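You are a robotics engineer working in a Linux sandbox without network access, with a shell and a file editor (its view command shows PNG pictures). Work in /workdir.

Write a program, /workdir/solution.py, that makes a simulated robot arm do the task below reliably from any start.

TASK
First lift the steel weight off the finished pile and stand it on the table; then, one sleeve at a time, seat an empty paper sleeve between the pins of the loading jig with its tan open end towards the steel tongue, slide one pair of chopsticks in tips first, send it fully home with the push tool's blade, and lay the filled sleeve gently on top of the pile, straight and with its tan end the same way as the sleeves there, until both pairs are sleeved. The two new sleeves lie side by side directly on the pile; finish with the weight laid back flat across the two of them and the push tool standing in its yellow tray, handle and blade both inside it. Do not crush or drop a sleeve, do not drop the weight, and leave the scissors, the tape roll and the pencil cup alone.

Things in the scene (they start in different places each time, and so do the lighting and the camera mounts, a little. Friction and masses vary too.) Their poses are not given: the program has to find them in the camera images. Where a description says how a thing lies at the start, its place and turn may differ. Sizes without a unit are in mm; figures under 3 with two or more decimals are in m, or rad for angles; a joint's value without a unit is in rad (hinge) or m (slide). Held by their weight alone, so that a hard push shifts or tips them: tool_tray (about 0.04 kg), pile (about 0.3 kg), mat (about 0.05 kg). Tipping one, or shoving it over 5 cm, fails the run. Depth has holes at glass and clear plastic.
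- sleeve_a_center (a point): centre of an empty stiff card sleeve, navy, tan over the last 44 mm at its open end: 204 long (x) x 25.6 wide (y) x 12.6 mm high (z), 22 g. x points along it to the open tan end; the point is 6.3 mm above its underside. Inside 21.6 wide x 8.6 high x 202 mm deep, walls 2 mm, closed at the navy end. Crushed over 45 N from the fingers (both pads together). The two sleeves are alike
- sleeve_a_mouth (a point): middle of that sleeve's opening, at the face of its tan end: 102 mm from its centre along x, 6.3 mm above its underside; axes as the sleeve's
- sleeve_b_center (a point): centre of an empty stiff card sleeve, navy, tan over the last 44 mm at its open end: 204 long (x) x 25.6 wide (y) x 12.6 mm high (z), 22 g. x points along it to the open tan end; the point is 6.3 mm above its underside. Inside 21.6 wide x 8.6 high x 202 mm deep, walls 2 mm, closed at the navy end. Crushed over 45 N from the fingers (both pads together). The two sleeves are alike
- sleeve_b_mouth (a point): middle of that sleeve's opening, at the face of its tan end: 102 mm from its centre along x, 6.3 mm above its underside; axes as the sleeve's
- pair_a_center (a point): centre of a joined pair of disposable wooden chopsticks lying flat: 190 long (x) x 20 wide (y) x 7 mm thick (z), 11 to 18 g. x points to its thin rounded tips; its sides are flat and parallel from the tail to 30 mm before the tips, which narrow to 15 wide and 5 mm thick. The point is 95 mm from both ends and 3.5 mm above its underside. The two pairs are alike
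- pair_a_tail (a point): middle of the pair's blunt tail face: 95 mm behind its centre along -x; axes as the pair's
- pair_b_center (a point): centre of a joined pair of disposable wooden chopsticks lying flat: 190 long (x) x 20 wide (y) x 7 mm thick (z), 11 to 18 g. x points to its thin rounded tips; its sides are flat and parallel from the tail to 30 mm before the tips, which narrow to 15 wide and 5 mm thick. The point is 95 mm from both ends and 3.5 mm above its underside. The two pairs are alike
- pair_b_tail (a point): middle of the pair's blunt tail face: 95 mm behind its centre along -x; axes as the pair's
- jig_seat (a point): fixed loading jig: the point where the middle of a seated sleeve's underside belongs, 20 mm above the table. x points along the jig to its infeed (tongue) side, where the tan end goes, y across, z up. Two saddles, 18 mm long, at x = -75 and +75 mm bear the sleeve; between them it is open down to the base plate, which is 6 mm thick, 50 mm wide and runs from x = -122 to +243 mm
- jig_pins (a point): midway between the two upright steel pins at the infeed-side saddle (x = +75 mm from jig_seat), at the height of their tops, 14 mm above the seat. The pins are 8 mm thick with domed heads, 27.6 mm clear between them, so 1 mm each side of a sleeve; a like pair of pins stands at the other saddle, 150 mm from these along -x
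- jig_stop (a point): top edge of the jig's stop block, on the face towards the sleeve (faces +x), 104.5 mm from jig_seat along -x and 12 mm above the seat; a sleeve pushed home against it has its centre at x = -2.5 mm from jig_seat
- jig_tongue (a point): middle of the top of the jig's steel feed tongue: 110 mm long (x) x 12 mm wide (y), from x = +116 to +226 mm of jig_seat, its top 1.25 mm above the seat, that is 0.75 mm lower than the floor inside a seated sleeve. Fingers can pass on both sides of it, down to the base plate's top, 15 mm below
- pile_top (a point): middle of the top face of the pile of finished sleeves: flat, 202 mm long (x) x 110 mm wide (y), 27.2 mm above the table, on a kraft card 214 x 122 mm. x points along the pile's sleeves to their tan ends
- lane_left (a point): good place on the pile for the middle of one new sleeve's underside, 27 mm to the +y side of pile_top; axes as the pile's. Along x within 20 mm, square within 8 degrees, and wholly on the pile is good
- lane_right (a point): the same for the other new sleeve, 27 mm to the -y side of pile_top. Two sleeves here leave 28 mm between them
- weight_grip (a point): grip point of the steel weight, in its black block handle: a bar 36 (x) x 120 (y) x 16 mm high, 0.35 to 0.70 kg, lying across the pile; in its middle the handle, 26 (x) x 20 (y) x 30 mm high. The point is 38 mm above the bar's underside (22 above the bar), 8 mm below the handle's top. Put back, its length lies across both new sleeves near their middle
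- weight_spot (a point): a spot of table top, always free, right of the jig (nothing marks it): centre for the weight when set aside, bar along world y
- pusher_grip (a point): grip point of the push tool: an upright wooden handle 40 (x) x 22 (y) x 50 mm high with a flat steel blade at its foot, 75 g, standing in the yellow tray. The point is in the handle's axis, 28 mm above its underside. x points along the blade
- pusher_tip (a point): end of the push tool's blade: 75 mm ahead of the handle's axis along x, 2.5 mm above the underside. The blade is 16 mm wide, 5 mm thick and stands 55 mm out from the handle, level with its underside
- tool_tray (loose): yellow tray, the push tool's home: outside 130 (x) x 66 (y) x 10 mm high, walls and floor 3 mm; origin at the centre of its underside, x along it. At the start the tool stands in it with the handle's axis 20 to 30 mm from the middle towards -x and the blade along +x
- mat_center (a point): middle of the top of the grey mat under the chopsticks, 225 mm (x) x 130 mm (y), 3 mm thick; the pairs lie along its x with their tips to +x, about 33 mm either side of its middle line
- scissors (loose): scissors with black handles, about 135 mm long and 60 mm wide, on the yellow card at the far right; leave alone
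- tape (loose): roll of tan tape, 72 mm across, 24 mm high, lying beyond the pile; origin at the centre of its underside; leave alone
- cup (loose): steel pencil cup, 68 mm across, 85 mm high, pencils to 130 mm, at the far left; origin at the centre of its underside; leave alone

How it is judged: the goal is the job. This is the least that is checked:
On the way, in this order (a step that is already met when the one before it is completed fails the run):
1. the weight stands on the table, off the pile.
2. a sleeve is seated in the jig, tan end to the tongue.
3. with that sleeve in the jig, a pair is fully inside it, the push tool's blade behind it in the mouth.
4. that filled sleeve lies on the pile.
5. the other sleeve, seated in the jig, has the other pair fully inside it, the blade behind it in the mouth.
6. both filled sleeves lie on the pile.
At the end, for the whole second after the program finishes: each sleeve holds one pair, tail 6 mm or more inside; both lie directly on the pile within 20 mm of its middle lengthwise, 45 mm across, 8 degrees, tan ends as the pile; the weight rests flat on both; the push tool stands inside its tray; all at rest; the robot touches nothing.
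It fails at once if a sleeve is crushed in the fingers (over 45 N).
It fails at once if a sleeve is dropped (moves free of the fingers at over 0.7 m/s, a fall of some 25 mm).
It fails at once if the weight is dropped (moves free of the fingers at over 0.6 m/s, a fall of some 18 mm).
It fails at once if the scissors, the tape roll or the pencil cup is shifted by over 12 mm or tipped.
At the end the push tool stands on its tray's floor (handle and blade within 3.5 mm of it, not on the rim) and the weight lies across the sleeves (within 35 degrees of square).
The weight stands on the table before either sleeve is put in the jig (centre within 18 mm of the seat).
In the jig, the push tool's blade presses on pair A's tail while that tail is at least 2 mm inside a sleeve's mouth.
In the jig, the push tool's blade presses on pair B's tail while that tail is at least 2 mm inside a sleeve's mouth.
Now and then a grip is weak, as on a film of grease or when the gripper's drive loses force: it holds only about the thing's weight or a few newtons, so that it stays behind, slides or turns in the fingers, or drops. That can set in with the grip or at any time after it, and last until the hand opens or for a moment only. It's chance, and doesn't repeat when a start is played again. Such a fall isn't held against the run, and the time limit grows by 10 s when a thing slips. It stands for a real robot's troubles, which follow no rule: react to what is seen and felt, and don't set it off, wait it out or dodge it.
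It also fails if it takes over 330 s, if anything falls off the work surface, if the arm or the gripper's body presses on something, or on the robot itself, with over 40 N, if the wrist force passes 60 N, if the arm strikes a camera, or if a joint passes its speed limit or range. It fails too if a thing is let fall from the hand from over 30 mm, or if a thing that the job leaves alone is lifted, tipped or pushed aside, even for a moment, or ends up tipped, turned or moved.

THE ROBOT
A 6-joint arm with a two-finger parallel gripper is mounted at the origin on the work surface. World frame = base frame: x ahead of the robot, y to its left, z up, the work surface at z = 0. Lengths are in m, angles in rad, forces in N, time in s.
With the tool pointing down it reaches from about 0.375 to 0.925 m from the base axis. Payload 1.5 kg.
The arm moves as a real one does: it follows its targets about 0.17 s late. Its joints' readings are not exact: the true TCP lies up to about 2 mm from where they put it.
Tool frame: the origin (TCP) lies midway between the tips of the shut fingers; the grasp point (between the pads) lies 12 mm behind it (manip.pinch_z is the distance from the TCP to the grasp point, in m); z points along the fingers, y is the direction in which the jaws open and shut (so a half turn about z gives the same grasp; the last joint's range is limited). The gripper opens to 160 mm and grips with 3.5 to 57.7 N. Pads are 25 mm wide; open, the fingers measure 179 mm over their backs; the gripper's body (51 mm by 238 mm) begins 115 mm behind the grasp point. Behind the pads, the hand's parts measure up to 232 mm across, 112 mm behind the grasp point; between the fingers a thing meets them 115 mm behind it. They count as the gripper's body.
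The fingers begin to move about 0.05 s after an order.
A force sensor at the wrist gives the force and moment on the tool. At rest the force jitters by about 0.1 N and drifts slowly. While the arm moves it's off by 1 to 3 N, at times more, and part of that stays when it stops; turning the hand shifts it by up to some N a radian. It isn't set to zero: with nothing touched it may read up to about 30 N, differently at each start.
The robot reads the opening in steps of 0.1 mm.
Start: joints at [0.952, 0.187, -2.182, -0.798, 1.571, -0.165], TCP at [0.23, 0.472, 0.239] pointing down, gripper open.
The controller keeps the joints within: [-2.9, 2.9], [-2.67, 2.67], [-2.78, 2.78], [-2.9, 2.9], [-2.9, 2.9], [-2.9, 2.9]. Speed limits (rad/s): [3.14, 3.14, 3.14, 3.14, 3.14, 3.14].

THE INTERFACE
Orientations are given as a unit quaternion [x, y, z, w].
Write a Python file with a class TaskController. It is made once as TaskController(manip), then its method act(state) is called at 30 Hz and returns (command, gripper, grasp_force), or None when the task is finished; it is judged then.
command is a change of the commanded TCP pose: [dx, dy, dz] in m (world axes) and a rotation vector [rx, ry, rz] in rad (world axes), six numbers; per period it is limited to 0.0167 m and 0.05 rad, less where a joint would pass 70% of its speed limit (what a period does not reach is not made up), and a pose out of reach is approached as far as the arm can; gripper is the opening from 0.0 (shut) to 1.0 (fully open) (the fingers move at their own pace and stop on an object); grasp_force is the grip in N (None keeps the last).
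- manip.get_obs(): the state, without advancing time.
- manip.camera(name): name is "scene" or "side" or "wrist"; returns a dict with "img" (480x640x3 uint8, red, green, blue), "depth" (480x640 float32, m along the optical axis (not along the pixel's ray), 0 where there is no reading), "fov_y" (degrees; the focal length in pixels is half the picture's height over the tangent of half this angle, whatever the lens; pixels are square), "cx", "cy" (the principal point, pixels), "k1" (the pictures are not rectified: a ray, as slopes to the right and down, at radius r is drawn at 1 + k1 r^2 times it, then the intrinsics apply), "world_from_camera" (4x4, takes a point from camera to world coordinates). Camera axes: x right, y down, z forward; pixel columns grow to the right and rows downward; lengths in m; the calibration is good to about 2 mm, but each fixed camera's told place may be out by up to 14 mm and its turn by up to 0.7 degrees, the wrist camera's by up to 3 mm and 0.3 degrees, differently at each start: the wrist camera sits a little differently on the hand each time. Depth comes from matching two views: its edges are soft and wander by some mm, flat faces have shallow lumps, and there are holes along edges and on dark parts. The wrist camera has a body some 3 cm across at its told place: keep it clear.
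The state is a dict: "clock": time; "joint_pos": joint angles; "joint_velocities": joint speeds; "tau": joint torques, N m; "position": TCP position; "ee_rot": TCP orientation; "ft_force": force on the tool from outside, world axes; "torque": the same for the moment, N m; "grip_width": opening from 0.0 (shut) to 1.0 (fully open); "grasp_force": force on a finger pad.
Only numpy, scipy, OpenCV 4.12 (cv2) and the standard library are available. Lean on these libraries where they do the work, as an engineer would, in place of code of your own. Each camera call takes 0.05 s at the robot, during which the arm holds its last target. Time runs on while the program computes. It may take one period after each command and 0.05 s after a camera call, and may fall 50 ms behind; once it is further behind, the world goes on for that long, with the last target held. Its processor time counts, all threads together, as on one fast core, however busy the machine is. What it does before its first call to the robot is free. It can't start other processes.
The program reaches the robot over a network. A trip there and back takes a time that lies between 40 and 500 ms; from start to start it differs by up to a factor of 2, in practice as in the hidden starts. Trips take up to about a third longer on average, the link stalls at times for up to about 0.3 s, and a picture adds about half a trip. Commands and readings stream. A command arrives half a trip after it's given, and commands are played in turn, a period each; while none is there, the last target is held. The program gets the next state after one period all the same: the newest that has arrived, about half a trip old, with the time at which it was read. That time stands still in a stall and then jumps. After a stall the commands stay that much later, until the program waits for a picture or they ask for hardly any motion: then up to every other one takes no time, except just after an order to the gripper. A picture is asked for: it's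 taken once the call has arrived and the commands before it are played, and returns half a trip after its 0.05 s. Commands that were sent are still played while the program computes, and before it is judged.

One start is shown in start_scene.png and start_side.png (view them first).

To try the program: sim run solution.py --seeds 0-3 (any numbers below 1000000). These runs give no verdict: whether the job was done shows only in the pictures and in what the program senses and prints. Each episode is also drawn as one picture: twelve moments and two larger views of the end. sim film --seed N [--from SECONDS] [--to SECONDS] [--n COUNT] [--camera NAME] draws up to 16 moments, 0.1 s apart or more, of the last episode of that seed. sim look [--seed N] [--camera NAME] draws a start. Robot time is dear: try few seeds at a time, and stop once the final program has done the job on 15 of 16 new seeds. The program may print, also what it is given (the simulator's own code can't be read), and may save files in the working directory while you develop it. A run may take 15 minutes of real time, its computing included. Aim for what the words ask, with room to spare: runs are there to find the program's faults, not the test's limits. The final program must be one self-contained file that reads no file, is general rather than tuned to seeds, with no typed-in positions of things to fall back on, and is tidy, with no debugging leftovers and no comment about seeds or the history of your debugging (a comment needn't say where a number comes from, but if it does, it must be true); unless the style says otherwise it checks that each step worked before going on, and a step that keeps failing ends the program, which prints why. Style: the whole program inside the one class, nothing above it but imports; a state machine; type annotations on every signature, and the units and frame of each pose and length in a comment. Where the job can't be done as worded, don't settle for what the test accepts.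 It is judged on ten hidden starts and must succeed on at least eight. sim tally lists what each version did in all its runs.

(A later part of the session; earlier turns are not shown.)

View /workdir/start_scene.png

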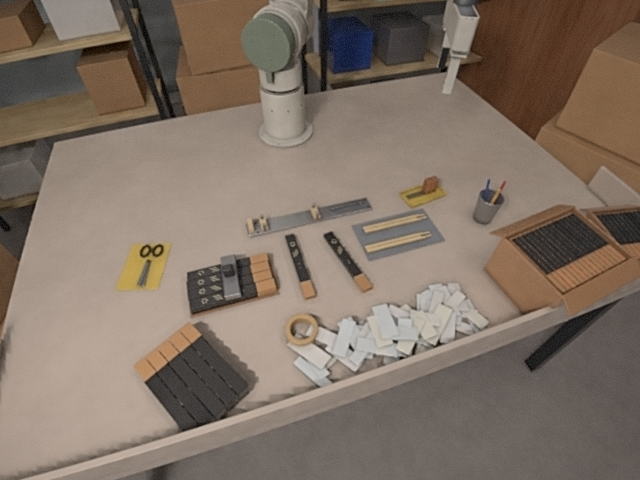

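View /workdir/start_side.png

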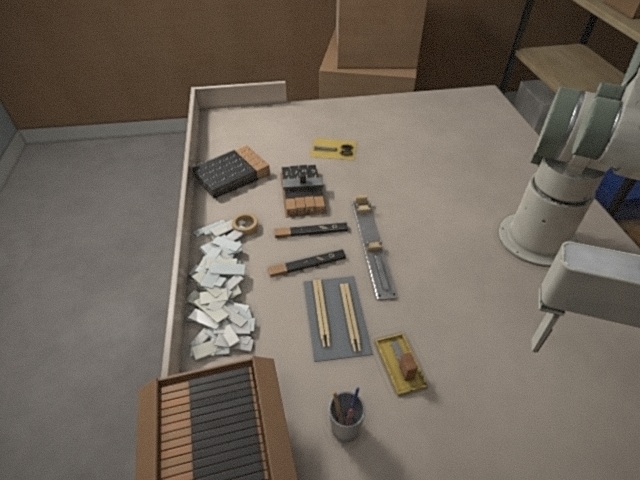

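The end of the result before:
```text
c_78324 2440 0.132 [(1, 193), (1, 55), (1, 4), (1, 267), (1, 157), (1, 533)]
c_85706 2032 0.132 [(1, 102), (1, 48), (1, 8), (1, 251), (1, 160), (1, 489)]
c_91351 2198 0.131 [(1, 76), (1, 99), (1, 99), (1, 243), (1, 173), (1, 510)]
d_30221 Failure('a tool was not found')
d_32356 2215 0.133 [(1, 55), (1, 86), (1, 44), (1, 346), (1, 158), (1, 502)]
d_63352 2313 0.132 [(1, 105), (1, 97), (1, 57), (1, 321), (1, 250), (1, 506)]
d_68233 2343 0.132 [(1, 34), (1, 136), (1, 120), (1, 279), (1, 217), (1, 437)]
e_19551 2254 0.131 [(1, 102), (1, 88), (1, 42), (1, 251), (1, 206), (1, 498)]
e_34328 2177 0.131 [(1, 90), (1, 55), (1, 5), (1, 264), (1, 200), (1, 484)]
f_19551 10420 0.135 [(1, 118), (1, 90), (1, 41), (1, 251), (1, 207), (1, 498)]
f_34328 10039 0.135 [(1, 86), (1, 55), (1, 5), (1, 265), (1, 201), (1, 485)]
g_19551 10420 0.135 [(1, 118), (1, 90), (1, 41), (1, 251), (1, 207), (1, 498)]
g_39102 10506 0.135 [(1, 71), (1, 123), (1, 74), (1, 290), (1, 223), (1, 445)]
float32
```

```bash
cd /workdir && cat solution.py | sed -n 1,520p
```

```bash
cd /workdir && cat solution.py | sed -n 520,900p
```

```bash
cd /workdir && cat solution.py | sed -n '900,$p'; cat dev/a7.py; sim tally
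```

```text
from collections import Counter, deque
from collections.abc import Generator, Iterator
from dataclasses import dataclass, replace
from functools import partial
from itertools import product
from typing import Any

import cv2
import numpy as np
from scipy.spatial.transform import Rotation


class TaskController:
    """Sleeves two pairs of chopsticks, guided by the wrist camera and the wrist force.

    Units are m, rad, N and s. The world frame is the base frame with the table at z = 0.
    A pose is [x, y, z, yaw, pitch, roll], in the world frame unless a comment says otherwise.
    A part's frame lies in the middle of its top face, x along it and z up. The hand's frame
    lies at the TCP, x towards the camera, y along the jaws' travel and z up the fingers.
    The lengths given to _offset, _patch, _relief and _warmth are m in the frame of the pose
    given with them; those given to _level and _shifted are m in the world frame.

    Each state is a generator that yields one command per period and returns the next state.
    A failed check raises Failure; the hand is then cleared and the state is tried again.
    """

    Pose = np.ndarray
    Command = tuple[np.ndarray, float, float]
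    Steps = Generator[Command, None, Any]

    class Failure(Exception):
        """A step did not have the result it should have."""

    @dataclass(eq=False)
    class Part:
        """A thing that shows a rectangular top face."""

        kind: str
        length: float  # m, along its x
        width: float  # m, along its y
        height: float  # m, top face above what it stands on
        grip: float = 0.0  # m, jaw gap when held
        reach: float = 0.0  # m, TCP below the top face when held
        force: float = 0.0  # N per pad
        carry: float = 0.0  # m, world z of its underside while carried
        pose: np.ndarray | None = None  # world, where it was last known to be
        rest: np.ndarray | None = None  # world, where to put it down if a step fails
        fell: bool = False  # it has slipped out of the fingers since it was last gripped

    @dataclass
    class View:
        """A wrist picture, levelled on the table."""

        points: np.ndarray  # m, world, per pixel; NaN where there is no depth
        colour: np.ndarray  # red, green, blue per pixel, relative to the table's
        camera: np.ndarray  # 4x4, world from camera
        lens: tuple[float, float, float, float]  # focal length, cx, cy (pixels), k1
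        hand: np.ndarray  # world, the hand's pose when the picture was taken

    RATE = 30.0  # Hz
    MAX_TRIES = 6  # of one state in a row
    REDO_UNTIL = 240.0  # s, after this there is no time to push a pair home a second time
    MIN_REACH = 0.385  # m, from the base's axis, of the TCP and of the wrist
    WRIST_HEIGHT = 0.28  # m, along the hand's z
    FULL_GAP = 0.160  # m, jaws fully open
    PAD_HALF_WIDTH = 0.0125  # m, along the hand's x
    FINGER_THICKNESS = 0.010  # m, along the hand's y
    BODY = (0.028, 0.121, 0.122)  # m, hand frame: half its x size, half its y size, lowest z
    JAW_CLEARANCE = 0.006  # m, between a pad and a part about to be gripped
    VIEW_GAP = 0.070  # m, jaw gap that leaves a part in sight
    VIEW_HEIGHT = 0.085  # m, TCP above a part's top face for a close look
    VIEW_SETBACK = 0.045  # m, TCP behind a part's middle for a close look
    SURVEY_HEIGHT = 0.33  # m, world z of the TCP for a wide look
    SURVEY_STOPS = ((0.42, 0.35), (0.54, 0.20), (0.53, -0.02), (0.49, -0.28))  # m, world x, y
    CELL = 0.002  # m, side of a height chart's cell
    CHART_CORNER = np.array([0.25, -0.56])  # m, world x, y of a chart's first cell
    CHART_SHAPE = (560, 300)  # cells along world y and x
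    TRACKS = np.array([-0.3, -0.16, 0.16, 0.3])  # y in widths: clear of a face's edges and grooves
    DOWN = np.array([0.0, 0.0, -1.0])  # world

    # The jig frame has its origin at the seat, x towards the tongue and z up.
    SEAT_HEIGHT = 0.020  # m, world z
    PIN_TOP = 0.014  # m, jig frame z
    TONGUE_X, TONGUE_TOP = 0.171, 0.00125  # m, jig frame, middle of the tongue's top
    PLATE_X, PLATE_TOP = 0.0605, -0.014  # m, jig frame, middle of the base plate's top
    SEATED_X = 0.002  # m, jig frame, a sleeve's middle when put in, clear of the stop
    HOME_X = 0.0875  # m, jig frame, a pair's tail when pair and sleeve are pushed home
    BORE_Z = 0.0063  # m, jig frame, middle of a seated sleeve's opening

    LANE_Y = 0.027  # m, pile frame, either side of its middle
    BLADE_X, BLADE_Z = 0.0475, -0.045  # m, the blade's frame in the push tool's frame
    TIP_X = 0.075  # m, end of the blade in the push tool's frame
    TRAY_SIZE = (0.130, 0.066)  # m, outside
    TRAY_FLOOR = 0.003  # m, world z

    def __init__(self, manip: Any) -> None:
        cv2.setNumThreads(1)
        self.manip = manip
        sleeve = self.Part("sleeve", 0.204, 0.0256, 0.0126,
                           grip=0.0256, reach=0.010, force=10.0, carry=0.050)
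        pair = self.Part("pair", 0.190, 0.020, 0.007,
                         grip=0.020, reach=0.0056, force=15.0, carry=0.062)
        self.sleeves = [sleeve, replace(sleeve)]
        self.pairs = [pair, replace(pair)]
        # The weight's face is its bar, and it is gripped by the handle above that.
        self.weight = self.Part("weight", 0.120, 0.036, 0.016,
                                grip=0.026, reach=-0.005, force=30.0, carry=0.039)
        # The push tool's face is the top of its handle; x points along the blade.
        self.tool = self.Part("tool", 0.040, 0.022, 0.050,
                              grip=0.022, reach=0.030, force=22.0, carry=0.035)
        # The handle on its side: x runs from the blade's end of it to its top.
        self.toppled = self.Part("toppled tool", 0.050, 0.040, 0.022,
                                 grip=0.040, reach=0.010, force=22.0, carry=0.040)
        self.blade = self.Part("blade", 0.055, 0.016, 0.005)
        self.pile = self.Part("pile", 0.202, 0.110, 0.0272)
        self.plate = self.Part("plate", 0.365, 0.050, 0.006)
        self.tongue = self.Part("tongue", 0.110, 0.012, 0.015)
        self.jig = np.zeros(6)  # world, the jig frame
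        self.parking = np.zeros(2)  # m, world x, y of free table for the weight
        self.clearing = np.zeros(6)  # world, where the first sleeve lay: free once that is taken
        self.tall = np.zeros((0, 3))  # m, world points on things that the hand's body could hit
        self.lanes: list[np.ndarray] = []  # world, the poses of the new sleeves on the pile
        self.failures = 0  # of the present state, in a row
        self.cycle = 0  # index of the sleeve and pair in work
        self.filled = 0  # number of sleeves with a pair pushed home
        self.tail_x = 0.0  # m, jig frame, the pair's tail before the push

        self.state: dict[str, Any] = {}
        self.forces: deque[np.ndarray] = deque(maxlen=4)  # N, world, the latest readings
        self.free_force = np.zeros(3)  # N, world, the reading at the last picture
        self.hand = np.zeros(6)  # world, the commanded pose of the hand
        self.gap = self.FULL_GAP  # m, commanded
        self.squeeze = 10.0  # N per pad, commanded
        self.held: TaskController.Part | None = None
        self.hold = np.zeros(6)  # hand frame, the pose of the held part
        self.hand_from_camera = np.eye(4)  # as told by the robot
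        self.mount_fix = np.eye(4)  # hand frame, corrects the told place of the camera
        self.mount_fix_z = 0.0  # m, its vertical part, found by touching the table
        self.table_z = 0.0  # m, the TCP's z reading on the table below the hand
        self.program = self._run()

    def act(self, state: dict[str, Any]) -> Command | None:
        self.state = state
        self.forces.append(np.asarray(state["ft_force"]))
        return next(self.program, None)

    # ------------------------------------------------------------------ state machine

    def _run(self) -> Steps:
        states = {
            "survey": self._survey,
            "park weight": self._park_weight,
            "measure jig": self._measure_jig,
            "seat sleeve": self._seat_sleeve,
            "insert pair": self._insert_pair,
            "push home": self._push_home,
            "stow tool": self._stow_tool,
            "lay sleeve": self._lay_sleeve,
            "return weight": self._return_weight,
        }
        self.hand = self._level(*self._reading()[:4])
        name, visits = "survey", Counter()
        while name != "done":
            try:
                if self.failures:
                    yield from self._clear_hand()
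                name = yield from states[name]()
                self.failures = 0
                visits[name] += 1
                print(f"{self.state['clock']:.1f} s: next is '{name}'")
            except self.Failure as failure:
                self.failures += 1
                print(f"{self.state['clock']:.1f} s: '{name}' failed: {failure}")
            if max(self.failures, visits[name] - len(self.sleeves)) >= self.MAX_TRIES:
                print(f"giving up: '{name}' keeps failing")
                return

    def _survey(self) -> Steps:
        """Calibrate the camera against the hand and find everything on the table."""
        self.gap = self.FULL_GAP
        yield from self._open_jaws()
        self._calibrate_mount()
        self.gap = 0.0
        # The arm sags until it first moves; only then does its reading show its target.
        yield from self._move(self._level(*self.SURVEY_STOPS[0], self.SURVEY_HEIGHT))
        yield from self._wait(1.4)
        self.hand = self._level(*self._reading()[:4])
        self._take_stock((yield from self._overview()))
        yield from self._touch_table()
        return "park weight"

    def _park_weight(self) -> Steps:
        """Lift the weight off the pile and stand it on the free table."""
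        weight = self.weight
        view = yield from self._locate(weight)
        weight.rest = self._level(*self.parking, weight.height, weight.pose[3])
        yield from self._bring_to_rest(weight, view, (0.015, 0.015, 0.5))
        return "lay sleeve" if self.cycle < self.filled else "measure jig"

    def _measure_jig(self) -> Steps:
        """Measure the empty jig from close above, with the hand turned as for seating."""
        yield from self._travel(self._viewpoint(self._offset(self.jig, x=0.06, z=0.02)))
        view = yield from self._look()
        self._update_jig(view, turn=True)
        tongue = self._offset(self.jig, x=self.TONGUE_X, z=self.TONGUE_TOP)  # world
        tongue = self._fit_ends(view, self.tongue, tongue)
        self._require(tongue is not None, "the tongue cannot be measured")
        self.jig = self._offset(tongue, x=-self.TONGUE_X, z=-self.TONGUE_TOP)
        return "seat sleeve"

    def _seat_sleeve(self) -> Steps:
        """Put an empty sleeve between the jig's pins, its mouth to the tongue."""
        sleeve = self.sleeves[self.cycle]
        view = yield from self._locate(sleeve)
        if not self._is_seated(sleeve):
            yield from self._pick(sleeve, view)
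            yield from self._carry(self._seat(sleeve))
            view = yield from self._look()
            self._check_hold(view)
            self._update_jig(view)
            seat = self._seat(sleeve)  # world
            yield from self._move(self._hand_for(self._offset(seat, z=self.PIN_TOP + 0.003)))
            # Pressing it on to the saddles would bend the arm sideways, into the pins.
            blocked = yield from self._press(self.DOWN, self.PIN_TOP + 0.0025, lead=0.004)
            self._require(not blocked, "the sleeve catches on the pins")
            yield from self._release()
            yield from self._locate(sleeve)
            self._require(self._is_seated(sleeve), "the sleeve is not seated")
        return "push home" if self.cycle < self.filled else "insert pair"

    def _insert_pair(self) -> Steps:
        """Slide a pair, held at its middle, into the sleeve as far as the fingers allow."""
        pair = self.pairs[self.cycle]
        view = yield from self._locate(pair)
        if not self._is_inserted(pair):
            yield from self._pick(pair, view)
            standoff = 0.008  # m, tips before the mouth
            x = self._mouth_x() + standoff + pair.length / 2  # m, jig frame, the pair's middle
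            yield from self._carry(self._feed(x, pair.height / 2))
            yield from self._move(self._hand_for(self._feed(x, pair.height / 2 + 0.012)))
            view = yield from self._look()
            self._check_hold(view)
            self._update_jig(view)
            if not self._update_mouth(view):
                yield from self._clear_hand()
                return "seat sleeve"
            x = self._mouth_x() + standoff + pair.length / 2
            yield from self._move(self._hand_for(self._feed(x, pair.height / 2 + 0.0003)))
            room = self._in_jig(self.hand)[0] - self._mouth_x() - self.PAD_HALF_WIDTH  # m
            blocked = yield from self._press(self._feed_direction(), room - 0.006, lead=0.009)
            pair.pose = self._held_pose()
            self._require(not blocked or self._is_inserted(pair), "the pair catches on the sleeve")
            yield from self._release()
            yield from self._locate(pair)
            self._require(self._is_inserted(pair), "the pair is not in the sleeve")
        self.tail_x = self._in_jig(pair.pose)[0] + pair.length / 2
        return "push home"

    def _push_home(self) -> Steps:
        """Push the pair with the blade until it stops, then measure how deep that was."""
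        view = yield from self._locate(self.tool)
        yield from self._pick(self.tool, view)
        start_x = self.tail_x + 0.010  # m, jig frame, the blade's end
        yield from self._carry(self._tool_at(start_x))
        view = yield from self._look()
        self._check_hold(view)
        self._update_jig(view)
        yield from self._move(self._hand_for(self._tool_at(start_x)))
        near_x = self._mouth_x() + 0.008  # m, jig frame, the blade's end
        yield from self._move(self._hand_for(self._tool_at(near_x)), speed=0.06, guarded=True)

        view = yield from self._look()
        self._check_hold(view)
        self._update_jig(view)
        yield from self._move(self._hand_for(self._tool_at(near_x)))
        stroke = near_x - self.HOME_X + 0.005  # m, along the jig
        yield from self._press(self._feed_direction(), stroke, lead=0.0018)
        pushed = self.hand.copy()  # world, the hand at the end of the push

        yield from self._back_out()
        view = yield from self._look()
        self._check_hold(view)
        self._require(self._update_mouth(view), "the sleeve has left its seat")
        tip = self._offset(self._compose(pushed, self.hold), x=self.TIP_X, z=self.BLADE_Z)
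        depth = self._mouth_x() - self._in_jig(tip)[0]  # m, along the jig
        print(f"pair pushed {depth * 1000:.1f} mm into the sleeve")
        self._require(0.0095 < depth < 0.0155, "the blade did not stop where the pair is home")
        self.filled = self.cycle + 1
        return "stow tool"

    def _stow_tool(self) -> Steps:
        """Stand the push tool in its tray."""
        tool = self.tool
        if self.held is tool:
            yield from self._lift()
            yield from self._put_down(tool.rest)
        view = yield from self._locate(tool)
        yield from self._bring_to_rest(tool, view, (0.008, 0.008, 0.12))
        return "lay sleeve"

    def _lay_sleeve(self) -> Steps:
        """Lay the filled sleeve in its lane on the pile."""
        sleeve = self.sleeves[self.cycle]
        sleeve.rest = self.lanes[self.cycle]
        view = yield from self._locate(sleeve)
        if sleeve.fell and not self._is_seated(sleeve) and self.state["clock"] < self.REDO_UNTIL:
            print("the fall may have shaken the pair loose")
            return "seat sleeve"
        if self.filled < len(self.sleeves) or not self._lies_on_pile(sleeve.pose):
            yield from self._bring_to_rest(sleeve, view, (0.008, 0.006, 0.05))
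        self.cycle += 1
        if self.cycle == len(self.sleeves):
            return "return weight"
        return "lay sleeve" if self.cycle < self.filled else "seat sleeve"

    def _return_weight(self) -> Steps:
        """Lay the weight across the two new sleeves and check the finished pile."""
        weight = self.weight
        if self.failures and not (yield from self._pile_in_order()):
            return "park weight"
        view = yield from self._locate(weight)
        x, y = np.mean([sleeve.pose[:2] for sleeve in self.sleeves], axis=0)  # m, world
        across = self._level(x, y, self.lanes[0][2] + weight.height, self.pile.pose[3] + np.pi / 2)
        weight.rest = self._turned_like(across, weight.pose)
        yield from self._bring_to_rest(weight, view, (0.008, 0.012, 0.2))
        return "done" if (yield from self._pile_in_order()) else "park weight"

    # ------------------------------------------------------------------ goals and checks

    def _require(self, condition: bool, reason: str) -> None:
        if not condition:
            raise self.Failure(reason)

    def _lies_at(self, pose: Pose, goal: Pose, along: float, across: float, turn: float) -> bool:
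        """Whether a part lies level at the goal, within m along and across it and rad of yaw."""
        limits = [along, across, 0.0025, turn, 0.045, 0.12]  # m and rad, goal's frame
        return bool(np.all(np.abs(self._relative(goal, pose)) < limits))

    def _lies_on_pile(self, pose: Pose) -> bool:
        """Whether a sleeve at this pose lies straight and wholly on the pile."""
        middle = self._offset(self.pile.pose, z=self.sleeves[0].height)  # world
        return self._lies_at(pose, middle, 0.014, 0.038, 0.10)

    def _pile_in_order(self) -> Steps:
        """Look whether both sleeves lie straight on the pile; if not, turn back to the stray."""
        yield from self._travel(self._viewpoint(self._offset(self.pile.pose, z=0.06)))
        view = yield from self._look()
        for index, sleeve in enumerate(self.sleeves):
            pose = self._find(view, sleeve)
            if pose is None or not self._lies_on_pile(pose):
                print("a sleeve has shifted under the weight")
                self.cycle = index
                return False
            sleeve.pose = pose
        return True

    def _in_jig(self, pose: Pose) -> Pose:
        """A world pose expressed in the jig frame."""
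        return self._relative(self.jig, pose)

    def _seat(self, sleeve: Part) -> Pose:
        """World pose of a sleeve seated in the jig."""
        return self._offset(self.jig, x=self.SEATED_X, z=sleeve.height)

    def _is_seated(self, sleeve: Part) -> bool:
        return self._lies_at(sleeve.pose, self._seat(sleeve), 0.008, 0.003, 0.025)

    def _mouth_x(self) -> float:
        """The mouth of the sleeve in work, m along the jig frame's x."""
        sleeve = self.sleeves[self.cycle]
        return self._in_jig(sleeve.pose)[0] + sleeve.length / 2

    def _feed(self, x: float, z: float) -> Pose:
        """World pose facing the mouth: x (m) in the jig frame, z (m) above the bore's axis."""
        return self._offset(self.jig, x=x, z=self.BORE_Z + z, yaw=np.pi)

    def _feed_direction(self) -> np.ndarray:
        """World unit vector into the seated sleeve."""
        return -self._frame(self.jig)[:3, 0]

    def _tool_at(self, tip_x: float) -> Pose:
        """World pose of the tool with its blade on the bore's axis, ending at tip_x (m, jig)."""
        return self._feed(tip_x + self.TIP_X, self.blade.height / 2 - self.BLADE_Z)

    def _is_inserted(self, pair: Part) -> bool:
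        """Whether a pair is in the sleeve well past its shoulders."""
        x = self._in_jig(pair.pose)[0]  # m, jig frame
        return (x - pair.length / 2 < self._mouth_x() - 0.050
                and self._lies_at(pair.pose, self._feed(x, pair.height / 2 - 0.001),
                                  0.01, 0.004, 0.06))

    # ------------------------------------------------------------------ handling

    def _locate(self, part: Part) -> Steps:
        """Measure a part's pose from straight above it; returns that view."""
        for _ in range(4):
            self.gap = self.VIEW_GAP
            yield from self._travel(self._viewpoint(part.pose))
            view = yield from self._look()
            pose = self._find(view, part)
            if pose is None:
                yield from self._seek(part, view)
                continue
            shift = np.abs(self._relative(part.pose, pose))  # m and rad, part's frame
            part.pose = pose
            if shift[0] < 0.025 and shift[1] < 0.012 and shift[3] < 0.2:
                if part is self.tool:
                    self._update_tray(view)
                return view
        raise self.Failure(f"the {part.kind} cannot be measured from close by")

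    def _seek(self, part: Part, view: View) -> Steps:
        """Update the pose of a part missing from a close view: it has toppled or is further off."""
        views = [view]
        for stage in ("close", "high", "all over"):
            if stage == "high":
                yield from self._move(self._shifted(self.hand, -0.12 * self.DOWN))
                views = [(yield from self._look())]
            elif stage == "all over":
                views = yield from self._overview()
            pose = None if stage == "close" else self._search(views, part)
            if pose is not None:
                part.pose = pose
                return
            if part is self.tool:
                self.toppled.pose = part.pose
                pose = self._search(views, self.toppled)
                if pose is not None:
                    self.toppled.pose = pose
                    yield from self._stand_tool_up()
                    return
        raise self.Failure(f"the {part.kind} is nowhere to be seen")

    def _stand_tool_up(self) -> Steps:
        """Move the toppled tool into the open, grip it aslant and turn it on to its foot."""
        print("the tool has toppled")
        part = self.toppled
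        outwards = (self.clearing - self.pile.pose)[:2]  # the hand will lean this way
        part.rest = self._level(*self.clearing[:2], part.height, np.arctan2(*outwards[::-1]))
        self.tool.pose = self._offset(part.rest, yaw=np.pi / 2)
        view = yield from self._locate(part)
        view = yield from self._bring_to_rest(part, view, (0.02, 0.02, 0.4))
        yield from self._pick(part, view, lean=np.pi / 4)
        upright = self._offset(part.rest, z=part.length / 2 - part.height, pitch=0.01 - np.pi / 2)
        yield from self._move(self._hand_for(self._shifted(upright, -0.035 * self.DOWN)), 0.2)
        yield from self._move(self._hand_for(self._shifted(upright, -0.008 * self.DOWN)), 0.08)
        yield from self._press(self.DOWN, 0.011)
        yield from self._release()
        self.tool.pose[2] = self.tool.height

    def _overview(self) -> Steps:
        """Returns views of the whole work area, taken from slightly different places each try."""
        self.gap, views = 0.0, []
        for x, y in self.SURVEY_STOPS + self.failures * np.array([0.008, -0.025]):
            yield from self._move(self._level(x, y, self.SURVEY_HEIGHT))
            views.append((yield from self._look()))
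        return views

    def _viewpoint(self, pose: Pose) -> Pose:
        """World pose of the hand that has the camera over the axis of a part."""
        level = self._within_range(self._level(*pose[:4]))
        return self._offset(level, x=-self.VIEW_SETBACK, z=self.VIEW_HEIGHT)

    def _bring_to_rest(self, part: Part, view: View, within: tuple[float, float, float]) -> Steps:
        """Move a part just measured to its place of rest unless it is there; returns a view.

        It is there if it lies level and within so many m along, m across and rad of yaw.
        """
        if not self._lies_at(part.pose, part.rest, *within):
            yield from self._pick(part, view)
            yield from self._put_down(part.rest)
            view = yield from self._locate(part)
            self._require(self._lies_at(part.pose, part.rest, *within),
                          f"the {part.kind} does not lie where it was put")
        return view

    def _pick(self, part: Part, view: View, lean: float = 0.0) -> Steps:
        """Grip a part just measured, with the hand pitched by lean (rad) to it, and lift it."""
        grasp, clearance = self._free_grasp(part, view)
        grasp = self._within_range(self._offset(grasp, pitch=lean))
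        hold = self._relative(grasp, part.pose)  # hand frame
        self.gap = part.grip + 2 * clearance + 0.04 * abs(np.sin(hold[5]))
        yield from self._move(self._offset(grasp, z=max(part.reach, 0.03 - part.reach) + 0.008))
        yield from self._settle(0.003)
        yield from self._move(grasp, speed=0.08, guarded=True)
        yield from self._settle()
        yield from self._grip(part)
        hold[[1, 3, 5]] = 0.0, np.pi * (abs(hold[3]) > np.pi / 2), 0.0  # the jaws square it up
        self.held, self.hold, part.fell = part, hold, False
        yield from self._lift()

    def _grip(self, part: Part) -> Steps:
        """Close the jaws on a part; if the pads report a weak grip, take hold afresh."""
        opened = self.gap
        for _ in range(self.MAX_TRIES):
            self.gap, self.squeeze = 0.0, part.force
            yield from self._close_jaws(part.grip + 0.004)
            self._require(abs(self._jaw_gap() - part.grip) < 0.004, f"missed the {part.kind}")
            if self.state["grasp_force"] > 0.7 * part.force:
                return
            print(f"{self.state['clock']:.1f} s: weak grip on the {part.kind}, gripping again")
            self.gap = opened
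            yield from self._open_jaws()
        raise self.Failure("the grip stays weak")

    def _free_grasp(self, part: Part, view: View) -> tuple[Pose, float]:
        """World pose of the hand, and jaw clearance (m), at which the hand meets nothing."""
        self._require(np.abs(part.pose[4:]).max() < 0.8, f"the {part.kind} leans too steeply")
        self._require(np.linalg.norm(part.pose[:2]) > self.MIN_REACH,
                      f"the {part.kind} is out of reach")
        points = self._scene(view)
        points = points[np.linalg.norm(points - part.pose[:3], axis=1) < 0.11]  # m, world
        rises = np.array([0.0, 0.25, 0.5]) * abs(part.reach)  # m, part's z, for a shallower grip
        shifts = [0.0]  # m, part's x
        if part.kind in ("sleeve", "pair"):
            shifts = sorted(np.arange(-5, 6) * 0.015, key=abs)
        clearances = (self.JAW_CLEARANCE, self.JAW_CLEARANCE / 2)
        for tilt, shift, clearance, rise in product((1, 0), shifts, clearances, rises):
            grasp = self._offset(part.pose, x=shift, z=rise - part.reach)
            grasp[4:] *= tilt
```

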